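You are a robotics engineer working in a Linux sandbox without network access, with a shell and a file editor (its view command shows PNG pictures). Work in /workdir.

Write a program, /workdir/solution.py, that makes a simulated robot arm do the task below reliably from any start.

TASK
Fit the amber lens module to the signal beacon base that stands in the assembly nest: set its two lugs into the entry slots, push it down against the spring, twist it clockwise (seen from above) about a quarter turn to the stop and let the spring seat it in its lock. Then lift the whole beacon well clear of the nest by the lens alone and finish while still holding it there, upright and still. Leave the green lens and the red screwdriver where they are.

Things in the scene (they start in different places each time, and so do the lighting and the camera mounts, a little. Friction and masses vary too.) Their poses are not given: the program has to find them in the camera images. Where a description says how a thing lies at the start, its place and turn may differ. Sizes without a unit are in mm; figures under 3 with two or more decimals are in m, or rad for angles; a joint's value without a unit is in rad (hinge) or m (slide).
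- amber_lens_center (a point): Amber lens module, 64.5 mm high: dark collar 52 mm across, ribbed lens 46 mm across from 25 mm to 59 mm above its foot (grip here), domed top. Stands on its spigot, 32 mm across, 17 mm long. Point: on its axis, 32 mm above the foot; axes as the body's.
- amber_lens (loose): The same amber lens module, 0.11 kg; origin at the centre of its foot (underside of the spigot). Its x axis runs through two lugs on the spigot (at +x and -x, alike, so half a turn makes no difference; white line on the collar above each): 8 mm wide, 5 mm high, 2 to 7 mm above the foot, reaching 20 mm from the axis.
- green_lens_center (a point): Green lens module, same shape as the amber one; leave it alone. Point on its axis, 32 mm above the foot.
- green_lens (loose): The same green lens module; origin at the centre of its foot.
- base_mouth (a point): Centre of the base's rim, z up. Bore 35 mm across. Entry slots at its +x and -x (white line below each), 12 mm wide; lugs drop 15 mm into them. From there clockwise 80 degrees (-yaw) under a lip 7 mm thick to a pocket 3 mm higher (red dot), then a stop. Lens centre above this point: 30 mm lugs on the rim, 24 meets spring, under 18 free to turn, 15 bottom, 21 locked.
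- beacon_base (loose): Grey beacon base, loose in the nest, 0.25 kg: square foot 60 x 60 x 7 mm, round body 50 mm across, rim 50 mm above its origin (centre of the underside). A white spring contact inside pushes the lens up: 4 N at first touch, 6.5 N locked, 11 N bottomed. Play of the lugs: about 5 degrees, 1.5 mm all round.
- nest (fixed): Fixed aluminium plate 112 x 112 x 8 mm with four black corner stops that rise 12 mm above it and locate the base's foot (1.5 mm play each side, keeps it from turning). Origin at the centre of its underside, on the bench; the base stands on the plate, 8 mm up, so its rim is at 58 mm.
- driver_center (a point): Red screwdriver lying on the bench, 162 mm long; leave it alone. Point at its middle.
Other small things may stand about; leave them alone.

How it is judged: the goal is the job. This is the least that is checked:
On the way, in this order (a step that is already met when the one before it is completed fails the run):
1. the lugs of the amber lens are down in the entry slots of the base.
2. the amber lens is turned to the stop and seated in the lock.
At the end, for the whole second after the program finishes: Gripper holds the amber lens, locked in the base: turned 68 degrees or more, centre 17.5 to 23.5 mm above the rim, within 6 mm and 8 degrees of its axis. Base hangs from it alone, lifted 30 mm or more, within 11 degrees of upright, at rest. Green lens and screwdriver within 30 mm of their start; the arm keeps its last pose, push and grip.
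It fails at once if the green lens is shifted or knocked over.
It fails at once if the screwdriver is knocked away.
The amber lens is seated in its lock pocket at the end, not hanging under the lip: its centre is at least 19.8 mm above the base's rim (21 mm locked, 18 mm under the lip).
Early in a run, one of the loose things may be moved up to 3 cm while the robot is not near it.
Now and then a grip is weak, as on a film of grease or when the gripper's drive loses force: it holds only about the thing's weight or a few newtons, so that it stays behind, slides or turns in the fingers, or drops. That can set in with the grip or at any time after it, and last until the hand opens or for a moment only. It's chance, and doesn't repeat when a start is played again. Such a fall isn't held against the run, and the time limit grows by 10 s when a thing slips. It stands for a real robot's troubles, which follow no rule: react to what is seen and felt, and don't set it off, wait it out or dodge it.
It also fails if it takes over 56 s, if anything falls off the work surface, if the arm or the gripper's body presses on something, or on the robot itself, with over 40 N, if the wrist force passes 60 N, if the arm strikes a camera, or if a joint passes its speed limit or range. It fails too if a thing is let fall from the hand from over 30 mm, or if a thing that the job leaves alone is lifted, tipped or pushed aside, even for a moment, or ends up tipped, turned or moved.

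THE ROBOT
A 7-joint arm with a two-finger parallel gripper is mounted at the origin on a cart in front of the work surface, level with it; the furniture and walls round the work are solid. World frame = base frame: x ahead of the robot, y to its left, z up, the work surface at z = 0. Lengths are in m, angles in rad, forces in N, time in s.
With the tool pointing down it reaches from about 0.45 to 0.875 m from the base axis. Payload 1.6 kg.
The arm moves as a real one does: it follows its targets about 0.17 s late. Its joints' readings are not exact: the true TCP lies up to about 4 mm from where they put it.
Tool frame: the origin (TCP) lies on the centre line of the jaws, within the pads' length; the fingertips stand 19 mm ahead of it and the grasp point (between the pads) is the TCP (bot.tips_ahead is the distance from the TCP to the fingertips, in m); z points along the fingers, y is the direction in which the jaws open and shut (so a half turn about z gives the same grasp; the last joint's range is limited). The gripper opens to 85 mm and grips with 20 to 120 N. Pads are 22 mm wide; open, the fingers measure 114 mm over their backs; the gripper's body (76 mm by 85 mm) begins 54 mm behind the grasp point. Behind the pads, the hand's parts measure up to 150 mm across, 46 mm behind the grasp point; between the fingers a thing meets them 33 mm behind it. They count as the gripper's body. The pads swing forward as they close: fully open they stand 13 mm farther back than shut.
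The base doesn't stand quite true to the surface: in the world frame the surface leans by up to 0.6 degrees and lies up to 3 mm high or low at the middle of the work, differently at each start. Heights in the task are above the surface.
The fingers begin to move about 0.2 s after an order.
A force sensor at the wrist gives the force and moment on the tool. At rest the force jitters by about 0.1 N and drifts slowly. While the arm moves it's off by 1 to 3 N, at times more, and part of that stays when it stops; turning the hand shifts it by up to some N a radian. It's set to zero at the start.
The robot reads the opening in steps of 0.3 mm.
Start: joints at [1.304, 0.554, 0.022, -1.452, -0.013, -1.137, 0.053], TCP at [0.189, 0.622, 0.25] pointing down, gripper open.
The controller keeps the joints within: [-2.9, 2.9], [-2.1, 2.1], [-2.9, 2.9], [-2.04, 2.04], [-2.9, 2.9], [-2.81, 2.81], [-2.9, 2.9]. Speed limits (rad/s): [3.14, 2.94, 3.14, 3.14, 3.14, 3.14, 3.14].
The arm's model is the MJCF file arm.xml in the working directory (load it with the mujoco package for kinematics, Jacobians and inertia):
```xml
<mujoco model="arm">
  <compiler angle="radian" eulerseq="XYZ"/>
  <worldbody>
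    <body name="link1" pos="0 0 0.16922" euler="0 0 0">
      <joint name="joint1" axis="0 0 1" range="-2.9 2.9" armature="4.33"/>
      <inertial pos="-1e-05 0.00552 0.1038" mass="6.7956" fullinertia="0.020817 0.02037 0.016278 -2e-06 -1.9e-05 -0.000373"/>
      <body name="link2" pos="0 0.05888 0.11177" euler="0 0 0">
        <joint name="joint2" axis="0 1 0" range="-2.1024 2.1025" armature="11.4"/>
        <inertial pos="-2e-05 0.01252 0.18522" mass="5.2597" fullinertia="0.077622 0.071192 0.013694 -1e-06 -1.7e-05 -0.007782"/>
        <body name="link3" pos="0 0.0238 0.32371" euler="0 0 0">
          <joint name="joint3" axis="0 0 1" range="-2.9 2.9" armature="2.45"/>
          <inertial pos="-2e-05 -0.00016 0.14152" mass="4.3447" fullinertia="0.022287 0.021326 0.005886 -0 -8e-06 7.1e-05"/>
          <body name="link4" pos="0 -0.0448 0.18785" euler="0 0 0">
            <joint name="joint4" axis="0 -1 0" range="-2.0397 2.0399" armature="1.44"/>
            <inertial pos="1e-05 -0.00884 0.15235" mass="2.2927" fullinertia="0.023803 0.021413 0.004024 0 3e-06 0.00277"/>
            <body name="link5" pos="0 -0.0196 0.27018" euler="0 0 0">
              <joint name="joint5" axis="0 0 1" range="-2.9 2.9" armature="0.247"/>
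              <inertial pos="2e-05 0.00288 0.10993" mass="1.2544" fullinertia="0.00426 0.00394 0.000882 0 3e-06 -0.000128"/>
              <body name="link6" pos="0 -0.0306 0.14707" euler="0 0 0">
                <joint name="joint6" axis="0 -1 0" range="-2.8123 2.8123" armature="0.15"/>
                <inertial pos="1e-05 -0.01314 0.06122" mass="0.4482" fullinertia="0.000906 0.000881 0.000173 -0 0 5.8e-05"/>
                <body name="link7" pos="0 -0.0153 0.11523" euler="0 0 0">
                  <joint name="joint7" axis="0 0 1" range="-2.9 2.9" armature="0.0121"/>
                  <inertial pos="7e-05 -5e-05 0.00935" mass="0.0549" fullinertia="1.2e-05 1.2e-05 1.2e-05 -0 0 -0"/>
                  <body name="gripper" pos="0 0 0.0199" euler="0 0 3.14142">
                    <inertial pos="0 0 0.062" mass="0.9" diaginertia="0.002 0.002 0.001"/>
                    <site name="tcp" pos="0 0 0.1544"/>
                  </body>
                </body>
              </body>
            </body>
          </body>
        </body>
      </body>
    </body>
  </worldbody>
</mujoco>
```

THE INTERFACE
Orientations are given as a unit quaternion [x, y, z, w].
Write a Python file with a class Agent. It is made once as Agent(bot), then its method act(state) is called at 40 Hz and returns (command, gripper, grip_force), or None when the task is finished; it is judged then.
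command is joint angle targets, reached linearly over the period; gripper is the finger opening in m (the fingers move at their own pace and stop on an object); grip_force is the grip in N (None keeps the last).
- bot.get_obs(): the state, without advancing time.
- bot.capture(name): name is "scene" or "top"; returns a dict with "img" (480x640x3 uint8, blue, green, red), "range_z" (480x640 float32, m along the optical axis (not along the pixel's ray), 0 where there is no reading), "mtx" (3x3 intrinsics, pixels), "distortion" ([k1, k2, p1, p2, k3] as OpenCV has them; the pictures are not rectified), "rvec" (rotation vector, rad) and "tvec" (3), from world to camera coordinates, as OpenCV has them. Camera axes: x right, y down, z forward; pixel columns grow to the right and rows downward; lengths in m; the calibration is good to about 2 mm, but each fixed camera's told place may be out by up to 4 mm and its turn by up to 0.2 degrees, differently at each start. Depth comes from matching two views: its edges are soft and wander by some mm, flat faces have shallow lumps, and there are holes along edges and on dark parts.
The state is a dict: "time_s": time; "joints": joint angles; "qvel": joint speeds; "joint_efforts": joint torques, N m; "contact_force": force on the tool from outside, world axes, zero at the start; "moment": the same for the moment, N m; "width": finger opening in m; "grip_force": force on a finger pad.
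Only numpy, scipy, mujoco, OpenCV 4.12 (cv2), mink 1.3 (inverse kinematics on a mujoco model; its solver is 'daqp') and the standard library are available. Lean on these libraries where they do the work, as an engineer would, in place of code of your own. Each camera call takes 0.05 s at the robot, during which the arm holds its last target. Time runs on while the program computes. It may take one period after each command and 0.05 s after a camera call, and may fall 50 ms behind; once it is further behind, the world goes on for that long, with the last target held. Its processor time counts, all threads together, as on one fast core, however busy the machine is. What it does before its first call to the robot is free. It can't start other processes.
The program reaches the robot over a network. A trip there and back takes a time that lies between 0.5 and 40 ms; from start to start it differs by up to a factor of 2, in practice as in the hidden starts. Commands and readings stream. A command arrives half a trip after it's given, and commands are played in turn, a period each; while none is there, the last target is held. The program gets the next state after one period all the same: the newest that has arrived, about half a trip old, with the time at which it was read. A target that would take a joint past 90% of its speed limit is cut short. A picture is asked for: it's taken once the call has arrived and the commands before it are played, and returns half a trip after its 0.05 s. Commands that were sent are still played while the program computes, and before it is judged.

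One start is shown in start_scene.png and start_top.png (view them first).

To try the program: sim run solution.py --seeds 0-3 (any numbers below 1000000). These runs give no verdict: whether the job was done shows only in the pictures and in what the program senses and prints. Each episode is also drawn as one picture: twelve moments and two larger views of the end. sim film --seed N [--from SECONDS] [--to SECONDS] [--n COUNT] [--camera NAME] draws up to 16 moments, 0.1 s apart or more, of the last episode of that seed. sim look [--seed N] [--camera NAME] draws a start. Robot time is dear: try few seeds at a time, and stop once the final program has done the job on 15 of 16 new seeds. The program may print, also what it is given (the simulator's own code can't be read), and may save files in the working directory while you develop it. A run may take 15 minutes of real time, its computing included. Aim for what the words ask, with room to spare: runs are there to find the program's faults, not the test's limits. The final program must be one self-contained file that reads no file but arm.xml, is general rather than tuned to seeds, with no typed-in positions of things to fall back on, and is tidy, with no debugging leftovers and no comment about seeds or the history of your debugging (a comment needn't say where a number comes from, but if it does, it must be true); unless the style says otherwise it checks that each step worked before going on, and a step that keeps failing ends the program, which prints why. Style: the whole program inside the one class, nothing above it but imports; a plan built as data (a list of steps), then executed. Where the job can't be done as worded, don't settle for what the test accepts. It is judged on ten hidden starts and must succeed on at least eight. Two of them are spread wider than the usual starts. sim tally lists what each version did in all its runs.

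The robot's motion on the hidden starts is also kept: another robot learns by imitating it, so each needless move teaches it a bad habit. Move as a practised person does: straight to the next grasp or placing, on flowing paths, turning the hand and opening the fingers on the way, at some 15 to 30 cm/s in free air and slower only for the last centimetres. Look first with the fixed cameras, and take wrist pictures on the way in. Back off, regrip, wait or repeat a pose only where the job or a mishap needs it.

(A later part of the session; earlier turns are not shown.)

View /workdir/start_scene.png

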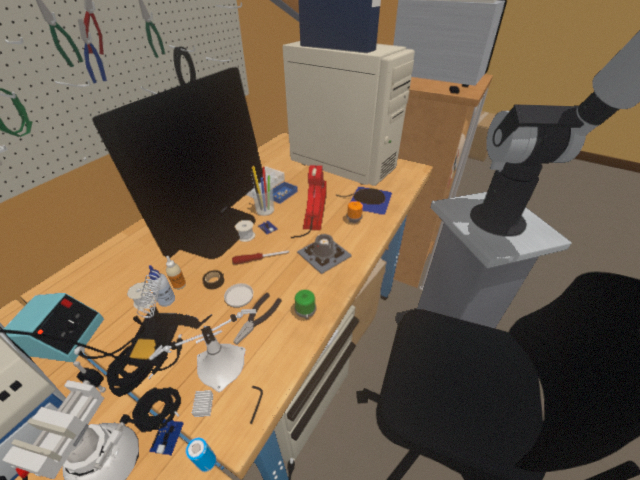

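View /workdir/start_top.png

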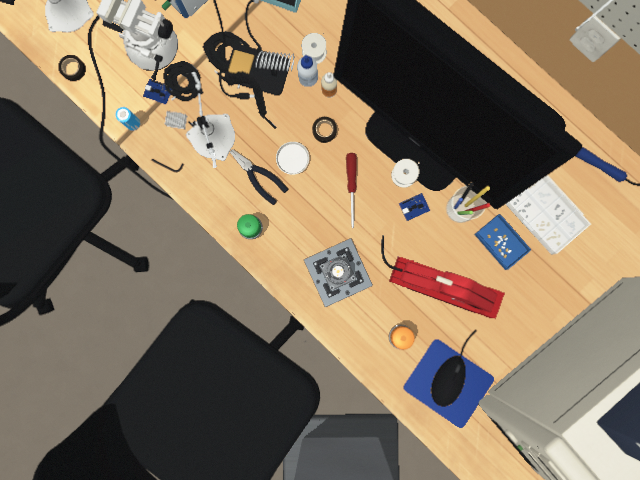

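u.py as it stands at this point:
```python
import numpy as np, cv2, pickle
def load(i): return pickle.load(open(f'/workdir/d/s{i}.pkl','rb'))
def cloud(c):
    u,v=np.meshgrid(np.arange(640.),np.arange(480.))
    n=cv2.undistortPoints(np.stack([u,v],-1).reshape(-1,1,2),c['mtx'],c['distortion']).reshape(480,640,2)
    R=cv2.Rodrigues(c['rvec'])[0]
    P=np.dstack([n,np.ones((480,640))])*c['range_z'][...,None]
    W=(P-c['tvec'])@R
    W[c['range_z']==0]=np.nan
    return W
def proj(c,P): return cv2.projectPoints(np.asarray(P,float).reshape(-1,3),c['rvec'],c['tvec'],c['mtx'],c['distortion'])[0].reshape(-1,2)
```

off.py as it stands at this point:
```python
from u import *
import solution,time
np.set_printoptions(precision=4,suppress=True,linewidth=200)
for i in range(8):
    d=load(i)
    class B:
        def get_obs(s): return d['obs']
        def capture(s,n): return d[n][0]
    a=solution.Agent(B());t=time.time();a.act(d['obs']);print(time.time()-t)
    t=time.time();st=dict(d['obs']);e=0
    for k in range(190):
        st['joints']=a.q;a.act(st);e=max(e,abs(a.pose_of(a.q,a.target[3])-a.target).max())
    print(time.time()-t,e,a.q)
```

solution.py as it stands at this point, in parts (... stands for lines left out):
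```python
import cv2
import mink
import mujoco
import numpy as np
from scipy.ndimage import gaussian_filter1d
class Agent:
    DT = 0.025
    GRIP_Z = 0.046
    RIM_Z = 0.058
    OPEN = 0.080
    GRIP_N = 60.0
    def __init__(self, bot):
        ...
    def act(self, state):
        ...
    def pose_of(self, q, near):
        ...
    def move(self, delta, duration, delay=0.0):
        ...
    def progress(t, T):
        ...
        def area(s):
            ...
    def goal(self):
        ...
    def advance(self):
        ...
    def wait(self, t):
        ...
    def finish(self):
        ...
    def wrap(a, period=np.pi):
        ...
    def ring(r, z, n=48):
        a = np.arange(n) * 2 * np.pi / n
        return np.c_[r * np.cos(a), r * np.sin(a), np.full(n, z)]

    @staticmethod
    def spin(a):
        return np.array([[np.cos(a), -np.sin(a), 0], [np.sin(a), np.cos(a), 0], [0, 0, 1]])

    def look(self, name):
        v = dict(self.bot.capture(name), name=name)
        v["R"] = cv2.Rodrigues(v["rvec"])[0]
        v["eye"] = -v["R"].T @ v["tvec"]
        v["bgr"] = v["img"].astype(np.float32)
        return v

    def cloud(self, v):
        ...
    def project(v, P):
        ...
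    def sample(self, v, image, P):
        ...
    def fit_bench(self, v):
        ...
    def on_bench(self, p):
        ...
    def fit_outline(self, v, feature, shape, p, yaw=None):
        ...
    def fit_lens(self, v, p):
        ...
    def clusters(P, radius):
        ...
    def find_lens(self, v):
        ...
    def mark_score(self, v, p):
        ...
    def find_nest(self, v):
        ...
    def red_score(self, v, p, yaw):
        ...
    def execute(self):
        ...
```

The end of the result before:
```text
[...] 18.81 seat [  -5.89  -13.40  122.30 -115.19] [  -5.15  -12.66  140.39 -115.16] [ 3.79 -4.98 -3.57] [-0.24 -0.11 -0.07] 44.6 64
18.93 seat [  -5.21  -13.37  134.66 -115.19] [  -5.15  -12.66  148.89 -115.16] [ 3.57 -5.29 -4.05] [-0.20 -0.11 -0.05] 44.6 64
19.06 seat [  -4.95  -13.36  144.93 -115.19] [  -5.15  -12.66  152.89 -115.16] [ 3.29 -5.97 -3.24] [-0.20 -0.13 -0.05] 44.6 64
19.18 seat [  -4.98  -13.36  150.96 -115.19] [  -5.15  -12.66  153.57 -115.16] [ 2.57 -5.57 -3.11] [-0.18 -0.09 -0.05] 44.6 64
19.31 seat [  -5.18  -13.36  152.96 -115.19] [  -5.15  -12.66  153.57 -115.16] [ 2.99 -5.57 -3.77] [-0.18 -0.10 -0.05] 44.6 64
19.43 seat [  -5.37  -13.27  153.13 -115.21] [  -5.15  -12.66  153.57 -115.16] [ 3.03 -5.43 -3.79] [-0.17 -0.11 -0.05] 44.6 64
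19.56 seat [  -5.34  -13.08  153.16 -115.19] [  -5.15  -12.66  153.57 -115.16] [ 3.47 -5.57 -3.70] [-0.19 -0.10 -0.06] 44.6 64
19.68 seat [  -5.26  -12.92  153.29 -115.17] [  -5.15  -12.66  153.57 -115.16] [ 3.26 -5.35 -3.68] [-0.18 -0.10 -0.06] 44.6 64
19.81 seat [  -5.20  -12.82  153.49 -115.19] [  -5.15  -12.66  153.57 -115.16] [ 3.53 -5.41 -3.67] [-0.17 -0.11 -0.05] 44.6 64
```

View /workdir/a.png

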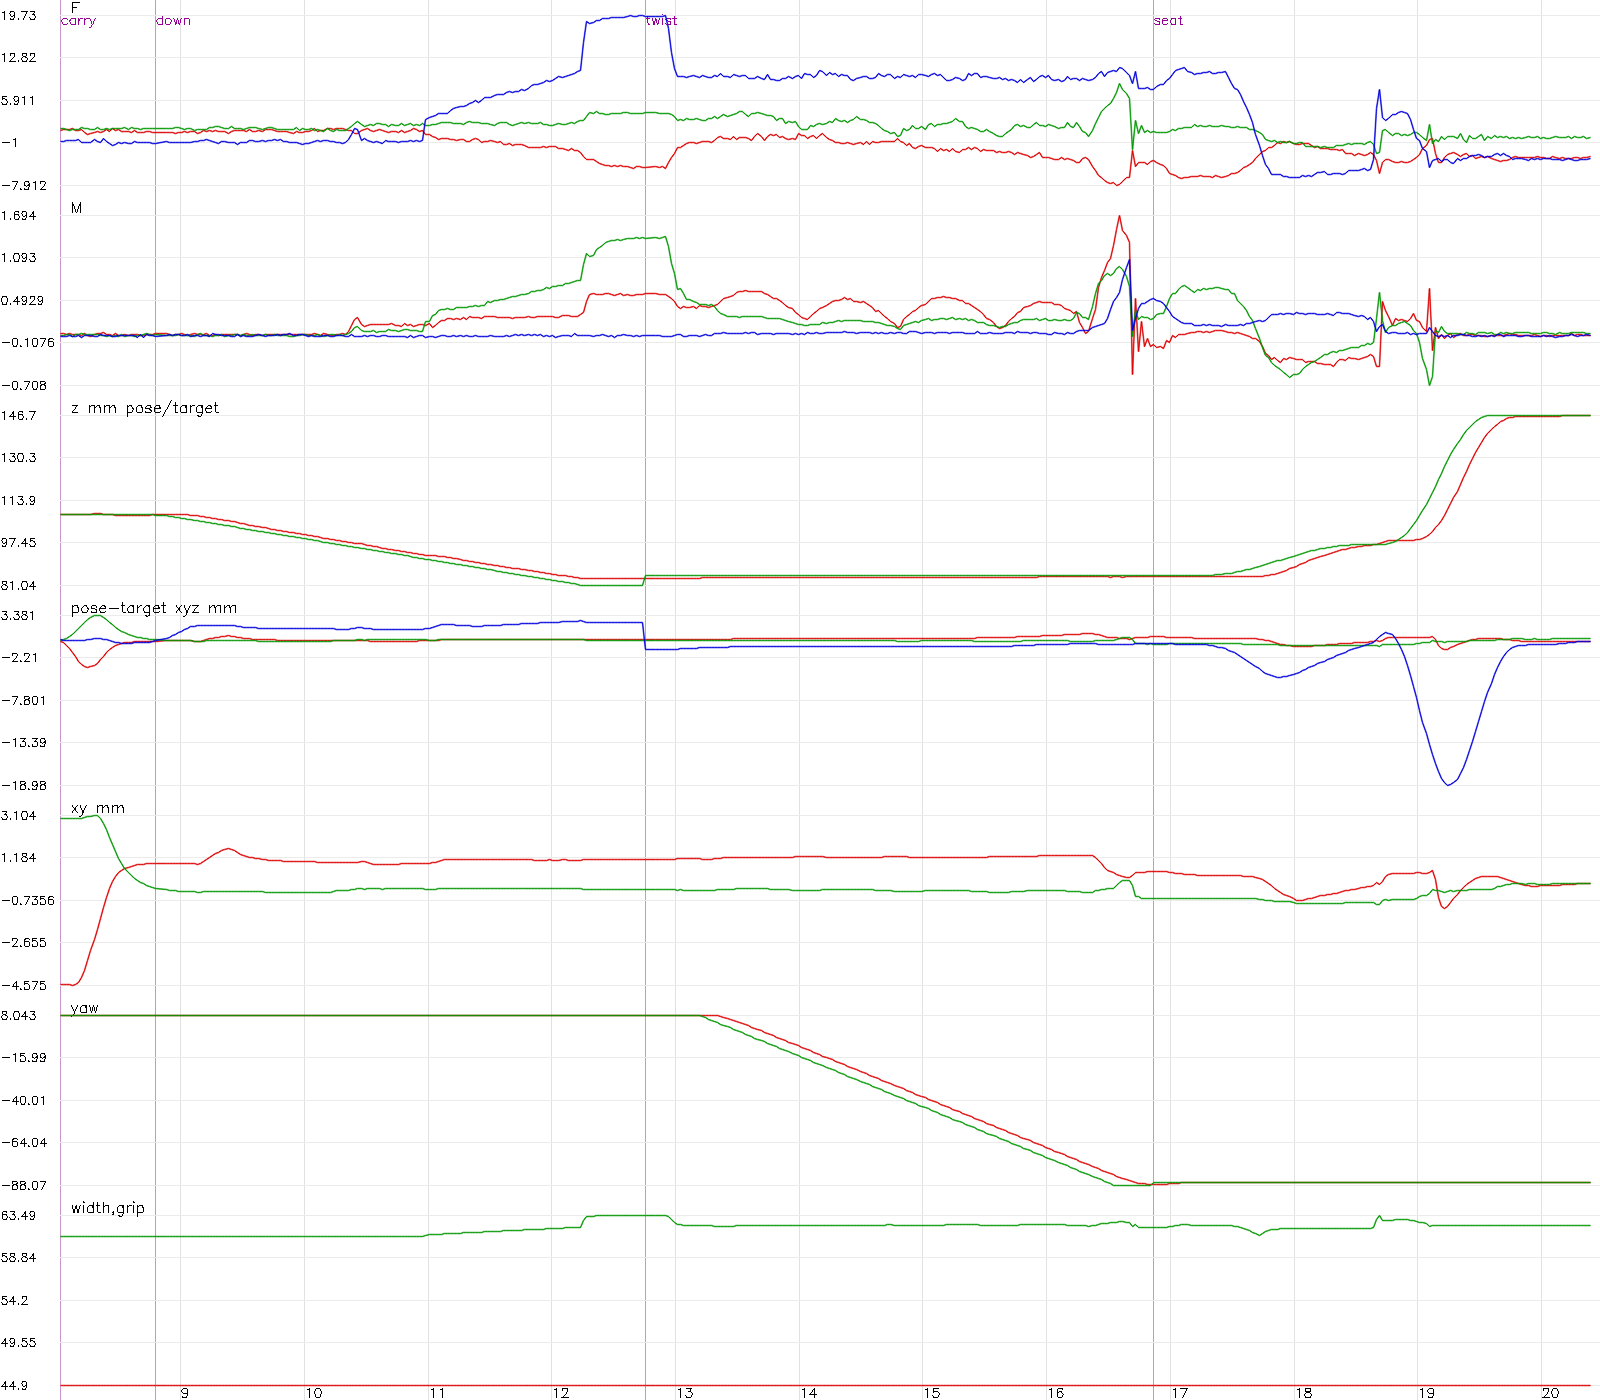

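```bash
cd /workdir; cp solution.py v0.py; cat > solution.py <<'E'
import cv2
import mink
import mujoco
import numpy as np
from scipy.ndimage import gaussian_filter1d


class Agent:
    """Fits the amber lens to the beacon's bayonet base and lifts the beacon by the lens.

    Things are located in the top camera's frame (the "map"), to which the scene camera is
    registered at the nest. A lens is located by the centre of its foot. A hand pose is
    (x, y, z, yaw of the jaw axis) in the robot's frame, with the tool pointing down.
    """

    DT = 0.025
    OPEN, LENS_WIDTH, GRIP_N = 0.080, 0.045, 60.0
    GRIP_Z = 0.046            # TCP above the foot of a gripped lens
    LENS_WEIGHT = 1.08
    LEVER = 0.19              # wrist sensor to spigot
    # Heights of the lens's foot above the bench.
    HOVER, RIM, BOTTOM, LOCKED = 0.086, 0.058, 0.041, 0.047
    LIFT = 0.065
    UP = np.array([0.0, 0.0, 1.0])

    def __init__(self, bot):
        self.plan = [
            dict(name="survey", run=self.survey),
            dict(name="reach", run=self.reach),
            dict(name="grasp", run=self.grasp),
            dict(name="carry", run=self.carry, skip=lambda: self.on_base),
            dict(name="insert", run=self.insert, skip=lambda: self.locked),
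            dict(name="twist", run=self.twist, skip=lambda: self.locked),
            dict(name="seat", run=self.seat, skip=lambda: self.locked),
            dict(name="lift", run=self.lift),
        ]
        release = dict(name="release", run=self.release)
        relocate = dict(name="relocate", run=self.relocate)
        set_down = dict(name="set down", run=self.set_down)
        feel = dict(name="feel for slots", run=self.feel_for_slots)
        # fault: (extra steps, step of the plan to resume at, times it may be remedied)
        self.remedies = {
            "nest or lens not seen": ([], "survey", 3),
            "lens not found again": ([relocate], "reach", 2),
            "hand bumped on the way in": ([release, relocate], "reach", 2),
            "lens is not in the fingers": ([release, relocate], "reach", 4),
            "lens slipped in the fingers": ([set_down, release, relocate], "reach", 4),
            "lens stands on the rim": ([feel], "insert", 4),
            "twist jammed before the stop": ([], "insert", 3),
            "spring did not seat the lens": ([], "insert", 3),
            "base did not come up": ([], "insert", 2),
        }

        cv2.setNumThreads(1)
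        self.bot = bot
        self.model = mujoco.MjModel.from_xml_path("arm.xml")
        self.data = mujoco.MjData(self.model)
        self.ik = mink.Configuration(self.model)
        self.tool_task = mink.FrameTask("tcp", "site", 1.0, 0.5)
        self.elbow_task = mink.PostureTask(self.model, [0, 0, 0.02, 0, 0, 0, 0])
        self.limits = [mink.ConfigurationLimit(self.model, min_distance_from_limits=0.02)]
        self.lens_shape = np.vstack([self.ring(0.023, 0.025), self.ring(0.023, 0.059)])
        self.plate_shape = np.array([[x, y, z] for x in (-0.056, 0.056) for y in (-0.056, 0.056) for z in (0, 0.008)])
        self.rays = {}
        self.scene_shift = np.zeros(3)
        self.moves = []
        self.opening = self.OPEN
        self.holding = self.on_base = self.locked = self.twisted_before = False
        self.searches = 0
        self.zero = np.zeros(6)
        self.state = bot.get_obs()
        self.raw = np.r_[self.state["contact_force"], self.state["moment"]]
        self.q = np.array(self.state["joints"], float)
        self.target = self.pose_of(self.q, 0.0)
        self.runner = self.execute()

    def act(self, state):
        self.state = state
        self.pose = self.pose_of(state["joints"], self.target[3])
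        self.raw = 0.4 * self.raw + 0.6 * np.r_[state["contact_force"], state["moment"]]
        self.force, self.moment = np.split(self.raw - self.zero, 2)
        if next(self.runner, "finished") == "finished":
            return None
        self.advance()
        return self.q.copy(), self.opening, self.GRIP_N

    def execute(self):
        """Runs the plan. A step yields once a period and returns None or the fault it found."""
        queue, faults = list(self.plan), []
        while queue:
            self.step = queue.pop(0)
            if self.step.get("skip", bool)():
                continue
            fault = yield from self.watch_grip(self.step["run"]())
            if fault is None:
                continue
            self.halt()
            faults.append(fault)
            extra, resume, allowed = self.remedies[fault]
            print(f"{self.state['time_s']:.1f} s, {self.step['name']}: {fault}")
            if faults.count(fault) > allowed:
                print(f"Giving up: {fault}, {allowed + 1} times.")
                return
            queue = extra + self.plan[[s["name"] for s in self.plan].index(resume):]
        print("Done: the beacon hangs from the locked lens.")

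    def watch_grip(self, step):
        while True:
            if self.holding and self.state["width"] < self.LENS_WIDTH - 0.005:
                return "lens is not in the fingers"
            try:
                next(step)
            except StopIteration as end:
                return end.value
            yield

    # ---------------------------------------------------------------- steps

    def survey(self):
        """Finds the bench, the nest with its slots and the lens with its lugs."""
        self.scene_shift = np.zeros(3)
        top, scene = self.look("top"), self.look("scene")
        yield
        self.bench = self.fit_bench(top)
        found, self.lens = self.find_nest(top), self.find_lens(top)
        if found is None or self.lens is None:
            return "nest or lens not seen"
        self.nest, nest_yaw = found
        seen = np.r_[self.nest[:2], self.fit_bench(scene) @ [*self.nest[:2], 1]]
        for _ in range(2):
            seen, _, quality = self.fit_outline(scene, self.greyness(scene), self.plate_shape, seen, nest_yaw)
        if quality < 0.4:
            return "nest or lens not seen"
        self.scene_shift = seen - self.nest
        # The mean of both cameras is the best guess at where the robot will find things.
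        self.to_robot = self.scene_shift / 2 - 0.1 * (seen[2] + self.nest[2]) * self.UP
        self.slot = nest_yaw + np.pi / 2 * np.argmax(self.dot_score(top, nest_yaw) + self.dot_score(scene, nest_yaw))
        self.lug = self.find_lugs(top, scene)
        self.clutter = self.find_clutter(top)
        sight = scene["eye"] - self.nest
        self.broadside = np.arctan2(sight[1], sight[0]) - np.pi / 2

    def reach(self):
        """Swings the open hand over the lens and down around it, looking again on the way."""
        goal = self.grasp_pose()
        delta = goal - self.target
        distance = np.hypot(*delta[:2])
        if distance < 0.012:
            self.move(delta, self.duration(delta))
        else:
            rise = goal[2] + 0.075 - self.target[2]
            delay = 0.45 if rise > 0.02 else 0.0
            across = self.duration(delta * [1, 1, 0, 1])
            self.move(delta * [1, 1, 0, 1], across, delay)
            self.move([0, 0, rise, 0], 0.8 if delay else across)
            self.move([0, 0, -0.075, 0], 1.1, max(delay + across - 0.6, delay + 0.3))
        self.tare()
        look_again = distance > 0.25
        while self.time_left() > 0.05:
            if look_again and np.hypot(*(goal - self.target)[:2]) < 0.12:
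                look_again = False
                self.track_lens()
                self.move(self.grasp_pose(goal[3]) - goal, 0.8)
            if np.linalg.norm(self.force) > 14:
                return "hand bumped on the way in"
            yield

    def grasp(self):
        """Closes on the lens and sees where it has settled in the fingers."""
        self.opening = 0.0
        yield from self.wait(0.25)
        self.tare()
        widths = [1.0] * 3
        for _ in range(50):
            widths.append(self.state["width"])
            if widths[-1] < 0.06 and widths[-4] - widths[-1] < 0.0005:
                break
            yield
        if abs(self.state["width"] - self.LENS_WIDTH) > 0.004:
            return "lens is not in the fingers"
        self.holding = True
        seen = self.see_held(self.lens)
        if seen is not None and np.linalg.norm(seen - self.lens) < 0.015:
            self.lens = seen
        self.offset = self.pose[:3] - self.lens
        self.lug_in_hand = self.lug - self.pose[3]

    def carry(self):
        """Carries the lens in an arc to above the base, turning its lugs to the slots."""
        goal = np.r_[self.nest + self.HOVER * self.UP + self.offset, self.target[3] + self.wrap(self.slot - self.lug)]
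        delta = goal - self.target
        path = np.linspace(self.lens[:2], self.nest[:2], 12)
        gaps = np.linalg.norm(self.clutter[:, None, :2] - path, axis=2)
        in_the_way = self.clutter[(gaps.min(1) < 0.05) & (gaps[:, 0] > 0.04) & (gaps[:, -1] > 0.04), 2]
        extra = max(0.0, in_the_way.max(initial=0.0) + 0.035 - self.HOVER)
        across, delay = self.duration(delta * [1, 1, 0, 1]), 0.6 if extra else 0.3
        self.move([0, 0, delta[2] + extra, 0], 0.95)
        self.move(delta * [1, 1, 0, 1], across, delay)
        self.move([0, 0, -extra, 0], 0.5, delay + across - 0.5)
        yield from self.wait(self.time_left() + 0.15)
        self.tare(self.LENS_WEIGHT)

        expected = self.foot()
        seen = self.see_held(expected)
        if seen is None:
            return "lens is not in the fingers"
        # One view can't tell lower from nearer, but only sliding down can shift the lens far.
        lowered = self.along_sight(seen, expected)
        if expected[2] - lowered[2] > 0.005:
            seen = lowered
        self.offset = self.pose[:3] - seen
        self.on_base = True
        self.move(np.r_[(self.nest + self.offset - self.target[:3])[:2], 0, 0], 0.4)

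    def insert(self):
        """Lowers the lugs into the slots and presses the lens against the spring to the bottom."""
        speed = 0.0
        while self.force[2] < (8 if self.height() > self.RIM - 0.005 else 15):
            if self.height() < self.BOTTOM - 0.005:
                return "lens slipped in the fingers"
            wanted = np.interp(self.height(self.target), [0.039, 0.044, 0.052, 0.056, 0.061, 0.074], [0.006, 0.02, 0.02, 0.014, 0.014, 0.07])
            speed = min(wanted, speed + 0.25 * self.DT)
            self.target[2] -= speed * self.DT
            self.comply()
            yield
        self.target[2] = self.pose[2] + 0.0005
        expected = self.foot()
        seen = self.see_held(expected)
        if seen is not None and self.along_sight(seen, expected)[2] - expected[2] > 0.006:
            return "lens slipped in the fingers"
        if self.height() > self.BOTTOM + 0.009:
            return "lens stands on the rim"
        self.bottom_z = self.pose[2]

    def twist(self):
        """Turns clockwise until the stop is felt, then takes the strain off it."""
        start, speed = self.pose[3], 0.0
        due = np.radians(86) + self.wrap(start + self.lug_in_hand - self.slot + 0.7) - 0.7
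        if not self.twisted_before:
            due = np.radians(86)
        while self.moment[2] < 0.22:
            left = due - (start - self.target[3])
            if left < -0.45 or self.q[6] > 2.8:
                self.twisted_before = True
                return "lens slipped in the fingers"
            wanted = 0.4 if self.twisted_before else np.interp(left, [0.05, 0.4], [0.2, 1.0])
            speed = min(wanted, speed + 2.5 * self.DT)
            self.target[3] -= speed * self.DT
            self.comply()
            yield
        early = not self.twisted_before and start - self.pose[3] < np.radians(68)
        self.twisted_before = True
        self.target[3] = self.pose[3]
        self.move([0, 0, 0, np.radians(5)], 0.25)
        for _ in range(14):
            self.comply()
            yield
        if early:
            return "twist jammed before the stop"

    def seat(self):
        """Yields to the spring, which must push the lens up beyond the lip into its pocket."""
        rise = 0.0
        while self.pose[2] - self.bottom_z < 0.0075:
            self.target[2] += 0.011 * self.DT
            if self.force[2] > 1.0:
                rise = self.pose[2] - self.bottom_z
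            self.comply()
            yield
        self.rise = rise
        if rise < 0.0045:
            return "spring did not seat the lens"
        self.locked = True

    def lift(self):
        """Lifts the beacon and checks that it hangs where it should."""
        self.move([0, 0, self.LIFT, 0], 1.1)
        yield from self.wait(1.1 + 0.3)
        view = self.look("scene")
        expected = self.foot()
        seen = self.spot_lens(view, expected)
        if seen is None or expected[2] - self.along_sight(seen, expected)[2] > 0.01:
            return "lens slipped in the fingers"
        if self.force[2] > -2.3 and self.base_in_nest(view):
            self.locked = False
            return "base did not come up"

    # ---------------------------------------------------------------- remedies

    def feel_for_slots(self):
        """Centres the lens on the rim by sight, then turns it under light pressure until it drops."""
        self.searches += 1
        self.target[2] = self.pose[2] + 0.0005
        yield from self.wait(0.25)
        rim_z, start = self.pose[2], self.target[3]
        seen = self.see_held(np.r_[self.foot()[:2], self.nest[2] + self.RIM - 0.001])
        if seen is not None and self.searches % 2 and np.hypot(*(self.nest - seen)[:2]) > 0.002:
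            self.offset = self.pose[:3] - seen
            self.move([0, 0, 0.004, 0], 0.3)
            self.move(np.r_[(self.nest - seen)[:2], 0, 0], 0.4, 0.15)
            yield from self.wait(0.55)
            return
        ccw = min(np.radians(70), self.q[6] + 2.75)
        clock = 0.0
        for stop, wobble in ((0.25, 0), (-0.25, 0), (ccw, 0.002), (ccw - np.pi, 0.002)):
            while abs(start + stop - self.target[3]) > 0.01:
                if rim_z - self.pose[2] > 0.004 or abs(self.moment[2]) > 0.25:
                    self.target[3] = self.pose[3] + 0.07 * np.sign(self.moment[2]) * (abs(self.moment[2]) > 0.1)
                    return
                clock += self.DT
                self.target[3] += np.clip(start + stop - self.target[3], -0.5 * self.DT, 0.5 * self.DT)
                self.target[2] += 0.0012 * (self.force[2] - 6) * self.DT
                self.target[:2] += wobble * 5 * self.DT * np.array([np.cos(5 * clock), np.sin(5 * clock)])
                self.comply()
                yield
        self.move([0, 0, 0, start - self.target[3]], 1.5)
        yield from self.wait(1.5)

    def set_down(self):
        """Brings the lens to rest on the base with the spring unloaded, so the hand can open."""
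        while self.locked and self.force[2] < 3 and self.height() > self.LOCKED - 0.002:
            self.target[2] -= np.interp(self.height(self.target), [0.05, 0.09], [0.015, 0.06]) * self.DT
            self.comply()
            yield
        self.halt()
        limit = self.pose[2] + 0.012
        while self.force[2] > 2 and self.target[2] < limit:
            self.target[2] += 0.012 * self.DT
            yield

    def release(self):
        self.holding = False
        self.opening = self.OPEN
        yield from self.wait(0.3)
        for _ in range(40):
            if self.state["width"] > self.OPEN - 0.008:
                return
            yield

    def relocate(self):
        """Finds the lens after a mishap: on the base, where it stood, or elsewhere on the bench."""
        if self.on_base:
            self.move([0, 0, 0, self.broadside - self.target[3]], self.duration([0, 0, 0, self.broadside - self.target[3]]))
            yield from self.wait(self.time_left() + 0.1)
            expected = self.nest + self.LOCKED * self.UP
            seen = self.see_held(expected)
            if seen is not None:
                seen = self.along_sight(seen, expected)
                if np.hypot(*(seen - expected)[:2]) < 0.015 and -0.008 < seen[2] - expected[2] < 0.018:
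                    self.lens = seen
                    self.to_robot[:2] = (self.pose[:3] - seen)[:2]
                    return
        else:
            seen = self.see_held(self.lens)
            if seen is not None and np.linalg.norm(seen - self.lens) < 0.004:
                return
        bearing = np.arctan2(self.target[1], self.target[0]) + 0.35
        delta = np.r_[0.52 * np.cos(bearing), 0.52 * np.sin(bearing), 0.2, self.broadside] - self.target
        self.move(delta * [0, 0, 1, 0], 1.0)
        self.move(delta * [1, 1, 0, 1], self.duration(delta), 0.5)
        yield from self.wait(self.time_left())
        top = self.look("top")
        lens = self.find_lens(top)
        if lens is None:
            return "lens not found again"
        self.lens, self.clutter = lens, self.find_clutter(top)
        self.lug = self.find_lugs(top, self.look("scene"))
        self.on_base = self.locked = self.twisted_before = False

    # ---------------------------------------------------------------- motion and touch

    def pose_of(self, q, near_yaw):
        self.data.qpos[:] = q
        mujoco.mj_kinematics(self.model, self.data)
        R = self.data.site_xmat[0].reshape(3, 3)
        return np.r_[self.data.site_xpos[0], near_yaw + self.wrap(np.arctan2(R[1, 1], R[0, 1]) - near_yaw, 2 * np.pi)]

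    def foot(self):
        return self.pose[:3] - self.offset

    def height(self, pose=None):
        """Height of the held lens's foot above the bench at the nest."""
        return (self.pose if pose is None else pose)[2] - self.offset[2] - self.nest[2]

    def grasp_pose(self, preferred=None):
        """The grasp that keeps the fingers clear of clutter and the lens in the scene camera's view."""
        position = self.lens + self.to_robot + self.GRIP_Z * self.UP
        if self.on_base:
            return np.r_[position, self.broadside]
        turn = self.wrap(self.slot - self.lug)
        yaws = self.broadside + np.radians(np.arange(-120, 61, 3))
        cost = (yaws - self.broadside) ** 2 + 2.5 * (yaws + turn - self.broadside) ** 2
        if preferred is not None:
            cost += 5 * abs(yaws - preferred)
        near = self.clutter - [*self.lens[:2], 0]
        radius = np.hypot(near[:, 0], near[:, 1])
        near = near[(radius > 0.04) & (radius < 0.11)]
        along = abs(np.outer(np.cos(yaws), near[:, 0]) + np.outer(np.sin(yaws), near[:, 1]))
        across = abs(np.outer(np.sin(yaws), near[:, 0]) - np.outer(np.cos(yaws), near[:, 1]))
        span = np.interp(near[:, 2], [0.03, 0.06, 0.09], [0.064, 0.072, 0.085])
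        cost += 0.5 * np.sum((along < span) & (across < 0.03), axis=1)
        return np.r_[position, yaws[cost.argmin()]]

    def move(self, delta, duration, delay=0.0):
        """Adds a smooth stroke; strokes that overlap in time blend into one flowing path."""
        self.moves.append([np.array(delta, float), duration, -delay])

    def time_left(self):
        return max((duration - t for _, duration, t in self.moves), default=0.0)

    @staticmethod
    def duration(delta):
        cruise = max(np.linalg.norm(delta[:3]) / 0.28, abs(delta[3]) / 1.4)
        return cruise + min(0.7, 0.3 + cruise)

    @staticmethod
    def progress(t, duration):
        """Share of a stroke done at time t: smooth start, cruise, smooth stop."""
        ramp, t = min(0.7, duration / 2), min(t, duration)

        def run_up(s):
            u = min(max(s / ramp, 0.0), 1.0)
            return ramp * (u ** 3 - u ** 4 / 2) + max(s - ramp, 0.0)

        return (run_up(t) - run_up(t - duration + ramp)) / (duration - ramp)

    def wait(self, seconds):
        for _ in range(round(seconds / self.DT)):
            yield

    def halt(self):
        """Drops the strokes under way and stays about where the lagging arm is."""
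        self.moves = []
        self.target = (self.target + self.pose) / 2

    def tare(self, load=0.0):
        self.zero = self.raw + [0, 0, load, 0, 0, 0]
        self.force, self.moment = np.split(self.raw - self.zero, 2)

    def comply(self):
        """Gives way to side loads, read from the moments: these drift less than the forces."""
        side = np.array([-self.moment[1], self.moment[0]]) / self.LEVER
        self.target[:2] += 0.0008 * self.DT * (side - np.clip(side, -1, 1))

    def advance(self):
        """Plays one period of the strokes and solves the joints for the new hand target."""
        for stroke in self.moves:
            delta, duration, t = stroke
            stroke[2] += self.DT
            self.target = self.target + delta * (self.progress(stroke[2], duration) - self.progress(t, duration))
        self.moves = [stroke for stroke in self.moves if stroke[2] < stroke[1]]
        c, s = np.cos(self.target[3]), np.sin(self.target[3])
        rotation = mink.SO3.from_matrix(np.array([[-s, c, 0], [c, s, 0], [0, 0, -1.0]]))
        self.tool_task.set_target(mink.SE3.from_rotation_and_translation(rotation, self.target[:3]))
        # Close to its own base the arm reaches only with the elbow swung out.
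        swing = np.interp(np.hypot(*self.target[:2]), [0.41, 0.42, 0.44, 0.47, 0.50, 0.53, 0.56], [1.15, 0.97, 0.70, 0.42, 0.2, 0.06, 0])
        self.elbow_task.set_target(np.array([0, 0, -swing, 0, 0, 0, 0]))
        self.ik.update(self.q)
        for _ in range(2):
            velocity = mink.solve_ik(self.ik, [self.tool_task, self.elbow_task], self.DT, "daqp", 1e-6, limits=self.limits)
            self.ik.integrate_inplace(velocity, self.DT)
        step = self.ik.q - self.q
        self.q = self.q + step / max(1.0, np.abs(step).max() / (2.3 * self.DT))

    # ---------------------------------------------------------------- vision

    @staticmethod
    def wrap(angle, period=np.pi):
        return (angle + period / 2) % period - period / 2

    @staticmethod
    def ring(radius, z, n=48):
        a = np.arange(n) * 2 * np.pi / n
        return np.c_[radius * np.cos(a), radius * np.sin(a), np.full(n, z)]

    @staticmethod
    def spin(a):
        return np.array([[np.cos(a), -np.sin(a), 0], [np.sin(a), np.cos(a), 0], [0, 0, 1]])

    def look(self, name):
        view = dict(self.bot.capture(name), name=name)
        view["R"] = cv2.Rodrigues(view["rvec"])[0]
        view["eye"] = -view["R"].T @ view["tvec"]
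        view["bgr"] = view["img"].astype(np.float32)
        if name == "scene":
            self.scene_eye = view["eye"]
        self.state = self.bot.get_obs()
        self.pose = self.pose_of(self.state["joints"], self.target[3])
        return view

    def shift(self, view):
        return self.scene_shift * (view["name"] == "scene")

    def project(self, view, points):
        pixels = cv2.projectPoints(points.reshape(-1, 3) + self.shift(view), view["rvec"], view["tvec"], view["mtx"], view["distortion"])[0]
        return pixels.reshape(*points.shape[:-1], 2).astype(np.float32)

    def pixels_per_metre(self, view, point):
        """The point's pixel and that pixel's derivative with respect to x and y."""
        u = self.project(view, point + np.array([[0, 0, 0], [0.002, 0, 0], [0, 0.002, 0]]))
        return u[0], (u[1:] - u[0]).T / 0.002

    def sample(self, view, image, points):
        return cv2.remap(image, self.project(view, points), None, cv2.INTER_LINEAR)

    def cloud(self, view):
        """Points within the arm's reach, and their colours."""
        if view["name"] not in self.rays:
            pixels = np.mgrid[0:480:2, 0:640:2][::-1].reshape(2, -1).T.astype(np.float32)
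            flat = cv2.undistortPoints(pixels[:, None], view["mtx"], view["distortion"])[:, 0]
            self.rays[view["name"]] = np.c_[flat, np.ones(len(flat))] @ view["R"]
        depth = view["range_z"][::2, ::2].ravel()
        points = view["eye"] - self.shift(view) + self.rays[view["name"]] * depth[:, None]
        radius = np.hypot(points[:, 0], points[:, 1])
        keep = (depth > 0) & (radius > 0.3) & (radius < 0.92) & (points[:, 2] > -0.03)
        return points[keep], view["bgr"][::2, ::2].reshape(-1, 3)[keep]

    def relief(self, view):
        """The cloud with z as height above the bench."""
        points, colours = self.cloud(view)
        points[:, 2] -= points[:, :2] @ self.bench[:2] + self.bench[2]
        return points, colours

    def fit_bench(self, view):
        """The bench's plane as (a, b, c) in z = a x + b y + c."""
        points = self.cloud(view)[0]
        points = points[(abs(points[:, 2]) < 0.02) & (points[:, 0] > 0.35)]
        A, z = np.c_[points[:, :2], np.ones(len(points))], points[:, 2]
        plane = np.array([0, 0, np.median(z)])
        for band in (0.008, 0.006, 0.005, 0.005, 0.005):
            near = abs(z - A @ plane) < band
            plane = np.linalg.lstsq(A[near], z[near], rcond=None)[0]
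        return plane

    def on_bench(self, point):
        return np.r_[point[:2], self.bench @ [point[0], point[1], 1]]

    def find_clutter(self, view):
        points = self.relief(view)[0]
        return points[(points[:, 2] > 0.022) & (points[:, 2] < 0.11)]

    @staticmethod
    def clusters(points, count):
        """Centres of the densest lens-sized patches of points."""
        for _ in range(count):
            if len(points) < 6:
                return
            near = np.linalg.norm(points[:, None, :2] - points[::1 + len(points) // 150, :2], axis=2) < 0.027
            centre = points[near[:, near.sum(0).argmax()]].mean(0)
            yield centre
            points = points[np.hypot(*(points - centre)[:, :2].T) > 0.04]

    @staticmethod
    def greyness(view):
        return view["bgr"][..., 0] - view["bgr"][..., 2]

    def amberness(self, view):
        """Positive on the amber lens, about zero on wood in light or shade, negative on grey, red and green."""
        grid = np.mgrid[-0.12:0.121:0.02, -0.12:0.121:0.02, 0:1].transpose(1, 2, 3, 0)[:, :, 0]
        blue, green, red = self.sample(view, view["bgr"], grid + self.nest).reshape(-1, 3).T
        wood = (red > 1.25 * blue) & (green > 0.6 * red) & (green < 1.05 * red)
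        ratio = np.median(red[wood] / (blue[wood] + 1))
        blue, green, red = cv2.split(view["bgr"])
        return np.minimum(red, 1.9 * green) - np.float32(ratio) * blue

    def fit_outline(self, view, feature, shape, position, yaw=None):
        """Slides (and, given a yaw, turns) a convex shape until its outline lies where the feature falls off.

        Returns position, yaw and the share of the outline that fits.
        """
        position = np.array(position, float)
        for reach in (4, 4, 2.5, 2.5):
            corners = position + (shape if yaw is None else shape @ self.spin(yaw).T)
            hull = cv2.convexHull(self.project(view, corners))[:, 0]
            hull = np.vstack([hull, hull[:1]])
            arc = np.r_[0, np.cumsum(np.linalg.norm(np.diff(hull, axis=0), axis=1))]
            edge = np.column_stack([np.interp(np.arange(0, arc[-1], 0.7), arc, axis) for axis in hull.T])
            normal = (np.roll(edge, -1, 0) - np.roll(edge, 1, 0)) @ [[0, -1], [1, 0]]
            normal /= np.linalg.norm(normal, axis=1)[:, None]
            steps = np.arange(-reach, reach + 0.01, 0.25)
            probes = (edge[:, None] + normal[:, None] * steps[:, None]).astype(np.float32)
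            fall = -gaussian_filter1d(cv2.remap(feature, probes, None, cv2.INTER_LINEAR), 2, axis=1, order=1, mode="nearest")
            peak = fall.max(1)
            mass = np.maximum(fall - 0.4 * peak[:, None], 0) * (abs(steps - steps[fall.argmax(1), None]) < 1.3)
            offset = mass @ steps / (mass.sum(1) + 1e-9)
            strength = np.clip(peak / max(np.percentile(peak, 70), 2.0), 0, 1)
            centre, J = self.pixels_per_metre(view, corners.mean(0))
            A = np.c_[normal @ J, np.ones(len(edge))]
            if yaw is not None:
                A = np.c_[A, np.sum(normal * ((edge - centre) @ (J @ [[0, -1], [1, 0]] @ np.linalg.inv(J)).T), 1)]
            miss = np.zeros(len(edge))
            for scale in (2, 1, 0.5, 0.3, 0.3):
                weight = strength / (1 + (miss / scale) ** 2)
                x = np.linalg.lstsq(A * weight[:, None], offset * weight, rcond=None)[0]
                miss = offset - A @ x
            position[:2] += np.clip(x[:2], -0.015, 0.015)
            if yaw is not None:
                yaw += x[3]
        return position, yaw, np.mean((abs(miss) < 0.5) & (strength > 0.4) & (abs(offset) < 1.5))

    def find_nest(self, view):
        """Position and yaw (modulo a quarter turn) of the grey plate around a grey thing as high as the base."""
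        points, colours = self.relief(view)
        brightness = colours.max(1)
        grey = (abs(points[:, 2] - 0.052) < 0.018) & (np.ptp(colours, axis=1) < 0.3 * brightness) & (brightness > 45)
        yaws = np.radians(np.arange(0, 360, 3))
        turns = np.array([self.spin(a).T for a in yaws])
        border = np.array([[0.049, y, 0.008] for y in (-0.049, -0.035, -0.02, 0.02, 0.035, 0.049)])
        feature, guesses = self.greyness(view), []
        for centre in map(self.on_bench, self.clusters(points[grey], 10)):
            inside, outside = (self.sample(view, feature, border * [k, 1, 1] @ turns + centre).mean(1) for k in (1, 1.3))
            score = (inside - outside).reshape(4, -1).mean(0)
            guesses.append((score.max(), centre, yaws[score.argmax()]))
        for _, centre, yaw in sorted(guesses, key=lambda guess: -guess[0])[:3]:
            centre, yaw, quality = self.fit_outline(view, feature, self.plate_shape, centre, yaw)
            if quality > 0.6:
                self.nest = centre
                return self.on_bench(centre), yaw

    def dot_score(self, view, nest_yaw):
        """Evidence from the base's red dots for slots at nest_yaw and at a quarter turn from it."""
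        redness = view["bgr"][..., 2] - view["bgr"][..., 1]
        sight, scores = view["eye"] - self.nest, []
        patch = np.array([[[r * np.cos(a), r * np.sin(a), z] for a in np.radians(np.arange(-12, 13, 3))]
                          for r in (0.024, 0.026) for z in np.arange(0.044, 0.057, 0.002)])
        for angle in nest_yaw + np.radians(np.arange(4) * 90 - 80):
            values = self.sample(view, redness, patch @ self.spin(angle).T + self.nest)
            visible = view["name"] == "top" or np.cos(angle - np.arctan2(sight[1], sight[0])) > 0.3
            scores.append((values.max() - np.median(values)) * visible)
        return np.reshape(scores, (2, 2)).max(0)

    def find_lens(self, view):
        """The amber lens standing on the bench, or None."""
        points, colours = self.relief(view)
        blue, green, red = colours.T
        amber = (abs(points[:, 2] - 0.06) < 0.025) & (blue < 0.62 * red) & (green > 0.42 * red) & (green < 1.02 * red)
        feature = self.amberness(view)
        for centre in self.clusters(points[amber], 3):
            position, _, quality = self.fit_outline(view, feature, self.lens_shape, self.on_bench(centre))
            if quality > 0.6:
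                return self.on_bench(position)

    def track_lens(self):
        """Looks again, in case things have been moved since the survey."""
        top = self.look("top")
        lens = self.find_lens(top)
        self.clutter = self.find_clutter(top)
        if lens is None or np.linalg.norm(lens - self.lens) > 0.002:
            scene = self.look("scene")
            if lens is not None:
                self.lens = lens
                self.lug = self.find_lugs(top, scene)
            elif (lens := self.find_lens(scene)) is not None:
                self.lens = lens

    def find_lugs(self, top, scene):
        """Direction of the lugs (modulo half a turn) from the white lines on the collar, in both views."""
        seen, _, quality = self.fit_outline(scene, self.amberness(scene), self.lens_shape, self.lens)
        sight = scene["eye"] - self.lens
        facing = np.cos(np.radians(np.arange(360)) - np.arctan2(sight[1], sight[0]))
        looks = [(top, self.lens, [(r, 0.024) for r in (0.0255, 0.0265, 0.0275)], 8, 1.0),
                 (scene, seen, [(0.0265, z) for z in (0.019, 0.021, 0.023)], 14, np.clip(4 * facing + 0.2, 0, 1.5) * (quality > 0.5))]
        score = np.zeros(360)
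        for view, centre, rings, gap, weight in looks:
            blue = self.sample(view, view["bgr"], np.array([self.ring(r, z, 360) for r, z in rings]) + centre)[..., 0].mean(0)
            blue = gaussian_filter1d(blue, 2, mode="wrap")
            left, right = np.roll(blue, gap), np.roll(blue, -gap)
            ridge = blue - np.maximum(left, right) / 2 - (left + right) / 4
            score += weight * ridge / (gaussian_filter1d(blue, 12, mode="wrap") + 20)
        self.lug_score = score[:180] + score[180:]
        return np.radians(np.argmax(score[:180] + score[180:]))

    def spot_lens(self, view, expected):
        """Rough place, at the expected height, where a lens's outline covers the most amber; None if there's little."""
        hull = cv2.convexHull(self.project(view, self.lens_shape + expected))
        x, y, w, h = cv2.boundingRect(hull)
        stencil = cv2.fillConvexPoly(np.zeros((h, w), np.float32), np.round(hull - [x, y]).astype(np.int32), 1.0)
        margin = 16
        amber = np.clip(self.amberness(view) / 40 - 0.5, 0, 1)
        window = cv2.getRectSubPix(amber, (w + 2 * margin, h + 2 * margin), (x + (w - 1) / 2, y + (h - 1) / 2))
        cover = cv2.matchTemplate(window, stencil, cv2.TM_CCORR) / stencil.sum()
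        if cover.max() < 0.08:
            return None
        pixel_shift = np.argwhere(cover > 0.95 * cover.max()).mean(0)[::-1] - margin
        return expected + np.r_[np.linalg.solve(self.pixels_per_metre(view, expected + 0.04 * self.UP)[1], pixel_shift), 0]

    def see_held(self, expected):
        """Place of the lens between the fingers in a new scene picture, taken to be at the expected height."""
        view = self.look("scene")
        rough = self.spot_lens(view, expected)
        if rough is None:
            return None
        position, _, quality = self.fit_outline(view, self.amberness(view), self.lens_shape, rough)
        self.last_seen = (position - expected, rough - expected, quality)
        return position if quality > 0.35 else rough

    def along_sight(self, seen, expected):
        """The point on the scene camera's ray through `seen` that is closest to the vertical through `expected`."""
        ray = seen + 0.04 * self.UP - self.scene_eye
        return seen + ray * ((expected - seen)[:2] @ ray[:2]) / (ray[:2] @ ray[:2])

    def base_in_nest(self, view):
        points = self.relief(view)[0]
        return np.sum((np.hypot(*(points - self.nest)[:, :2].T) < 0.03) & (abs(points[:, 2] - 0.042) < 0.012)) > 12
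E
python3 - <<'E'
s=open('/workdir/wrap.txt').read()
s=s.replace("s._log=[]; s._pics=[]; s.tag=''","s._log=[]; s._pics=[]")
s=s.replace("    def look(s","""    @property
    def tag(s): return s.step['name']
    def see_held(s,e):
        r=_Base.see_held(s,e)
        print('  %.1f %s seen'%(s.state['time_s'],s.tag), None if r is None else (np.round(s.last_seen[0][:2]*1e3,1),np.round(s.last_seen[1][:2]*1e3,1),round(float(s.last_seen[2]),2)),'h %.1f'%((e-s.nest)[2]*1e3))
        return r
    def find_lugs(s,a,b):
        r=_Base.find_lugs(s,a,b);T=s.lug_score
        print('  lens',s.lens,'nest',s.nest,'lug %.0f slot %.0f score %.2f next %.2f'%(np.degrees(r),np.degrees(s.slot),T.max(),np.roll(T,-T.argmax())[15:-15].max()))
        return r
    def twist(s):
        y=s.pose.copy();r=yield from _Base.twist(s)
        print('  twist %.1f xy'%np.degrees(y[3]-s.pose[3]),np.round((s.pose-y)[:2]*1e3,1));return r
    def seat(s):
        r=yield from _Base.seat(s)
        print('  rise %.1f'%(s.rise*1e3));return r
    def spot_lens(s,v,e):
        r=_Base.spot_lens(s,v,e)
        if s.tag=='lift': print('  end drop',None if r is None else round((e-s.along_sight(r,e))[2]*1e3,1),'Fz %.1f'%s.force[2],'in nest',s.base_in_nest(v))
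        return r
    def look(s""")
open('/workdir/wrap.txt','w').write(s)
E
cat > off.py <<'E'
from u import *
import solution,time
np.set_printoptions(precision=4,suppress=True,linewidth=200)
for i in range(8):
    d=load(i);st=dict(d['obs'])
    class B:
        def get_obs(s): return st
        def capture(s,n): return d[n][0]
    a=solution.Agent(B());t=time.time();a.act(st);a.act(st);print(time.time()-t)
    T=a.lug_score
    print(a.nest,a.lens,a.scene_shift,np.degrees([a.slot,a.lug]),T.max(),np.roll(T,-T.argmax())[15:-15].max())
    e=0;mt=0
    while a.step['name']=='reach':
        st['joints']=a.q;t=time.time();a.act(st);mt=max(mt,time.time()-t);e=max(e,abs(a.pose_of(a.q,a.target[3])-a.target).max())
    print(mt,e,a.q,np.degrees(a.target[3]));a.see_held(a.lens);print(a.last_seen,a.base_in_nest(a.look('scene')))
E
python3 off.py
```

```text
0.13296222686767578
[ 0.5907 -0.0133  0.006 ] [0.6234 0.1644 0.0069] [-0.0083 -0.0027 -0.0044] [156.7971 165.    ] 0.5777488483744978 0.05872416206312778
0.019341707229614258 3.3247642416966983e-09 [ 0.3006  0.7739  0.     -1.6251 -0.     -0.7426 -1.1059] -9.40603680267067
(array([0.0004, 0.0006, 0.    ]), array([-0.0007,  0.0002,  0.    ]), np.float64(1.0)) True
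0.1220543384552002
[ 0.6926  0.0381 -0.0033] [ 0.4709 -0.0357 -0.0017] [ 0.0046 -0.0064 -0.003 ] [154.7077 120.    ] 0.24959213123047874 0.1422411983261031
0.017859458923339844 6.773301081119953e-08 [ 0.2526  0.7011 -0.3848 -1.972   0.4757 -0.557  -1.4552] -32.951812507092406
(array([-0.0001, -0.0013,  0.    ]), array([-0.0001, -0.002 ,  0.    ]), np.float64(1.0)) True
0.10299181938171387
[0.6074 0.0007 0.0032] [0.6934 0.1696 0.0048] [-0.0043  0.0001 -0.012 ] [115.2653 116.    ] 1.2815259215850041 0.07928163051031044
0.020402193069458008 3.1891717044985057e-09 [ 0.2794  0.8809  0.     -1.399  -0.     -0.8617 -1.0479] -13.939698298898623
(array([-0.0005, -0.0002,  0.    ]), array([-0.0003, -0.0015,  0.    ]), np.float64(0.9807692307692307)) True
0.11083841323852539
[ 0.5153 -0.0241 -0.0059] [ 0.6486  0.056  -0.0046] [0.0017 0.0039 0.0035] [137.9929  53.    ] 0.9131473578603964 0.15024511778574223
0.017868518829345703 3.6507663558893455e-10 [ 0.1314  0.7981  0.     -1.5911  0.     -0.7525 -0.0322] -80.61911571703978
(array([-0.0007, -0.001 ,  0.    ]), array([-0.0015, -0.0035,  0.    ]), np.float64(0.9139784946236559)) True
0.12306404113769531
[0.686  0.0127 0.0005] [0.4815 0.0187 0.0022] [ 0.0046 -0.002   0.0047] [114.7685  79.    ] 0.648966995781931 0.07541924151767934
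0.019449472427368164 1.3798268749809495e-08 [ 0.3231  0.6733 -0.3162 -1.9661  0.3746 -0.5586 -1.1969] -35.681755125746534
(array([-0.0001, -0.001 ,  0.    ]), array([-0.0017, -0.0034,  0.    ]), np.float64(0.9069767441860465)) True
0.1182546615600586
[0.5441 0.0401 0.0071] [0.6978 0.0978 0.0076] [ 0.0039 -0.0032 -0.0087] [124.2066 118.    ] 0.5228799082607694 0.13734526302996386
0.018880605697631836 2.5841666584369705e-09 [ 0.1758  0.8685  0.     -1.4164 -0.     -0.8567 -0.9857] -23.44047197676118
(array([0.0008, 0.0006, 0.    ]), array([ 0.0007, -0.0002,  0.    ]), np.float64(0.8958333333333334)) True
0.12626004219055176
[0.5886 0.0564 0.001 ] [0.6929 0.125  0.0008] [0.0023 0.0027 0.0043] [128.5235  30.    ] 0.2879829823708882 0.19826450714008784
0.019060373306274414 7.579302296889523e-09 [ 0.2192  0.8676  0.     -1.4195  0.     -0.8545 -2.0245] 38.565266222541325
(array([-0.0008, -0.0004,  0.    ]), array([-0.002, -0.003,  0.   ]), np.float64(0.8969072164948454)) True
0.11597752571105957
[ 0.6798 -0.0316  0.0041] [ 0.4383 -0.0343  0.0012] [-0.0044 -0.0028 -0.0079] [121.6495 129.    ] 0.3254915206576463 0.20201541676099558
0.01847696304321289 0.00023514857364814734 [ 0.4772  0.8355 -0.7336 -1.9872  0.9042 -0.6839 -2.4106] -0.26341230281130956
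(array([-0.0027, -0.0024,  0.    ]), array([-0.0038, -0.0039,  0.    ]), np.float64(0.7738095238095238)) True
```

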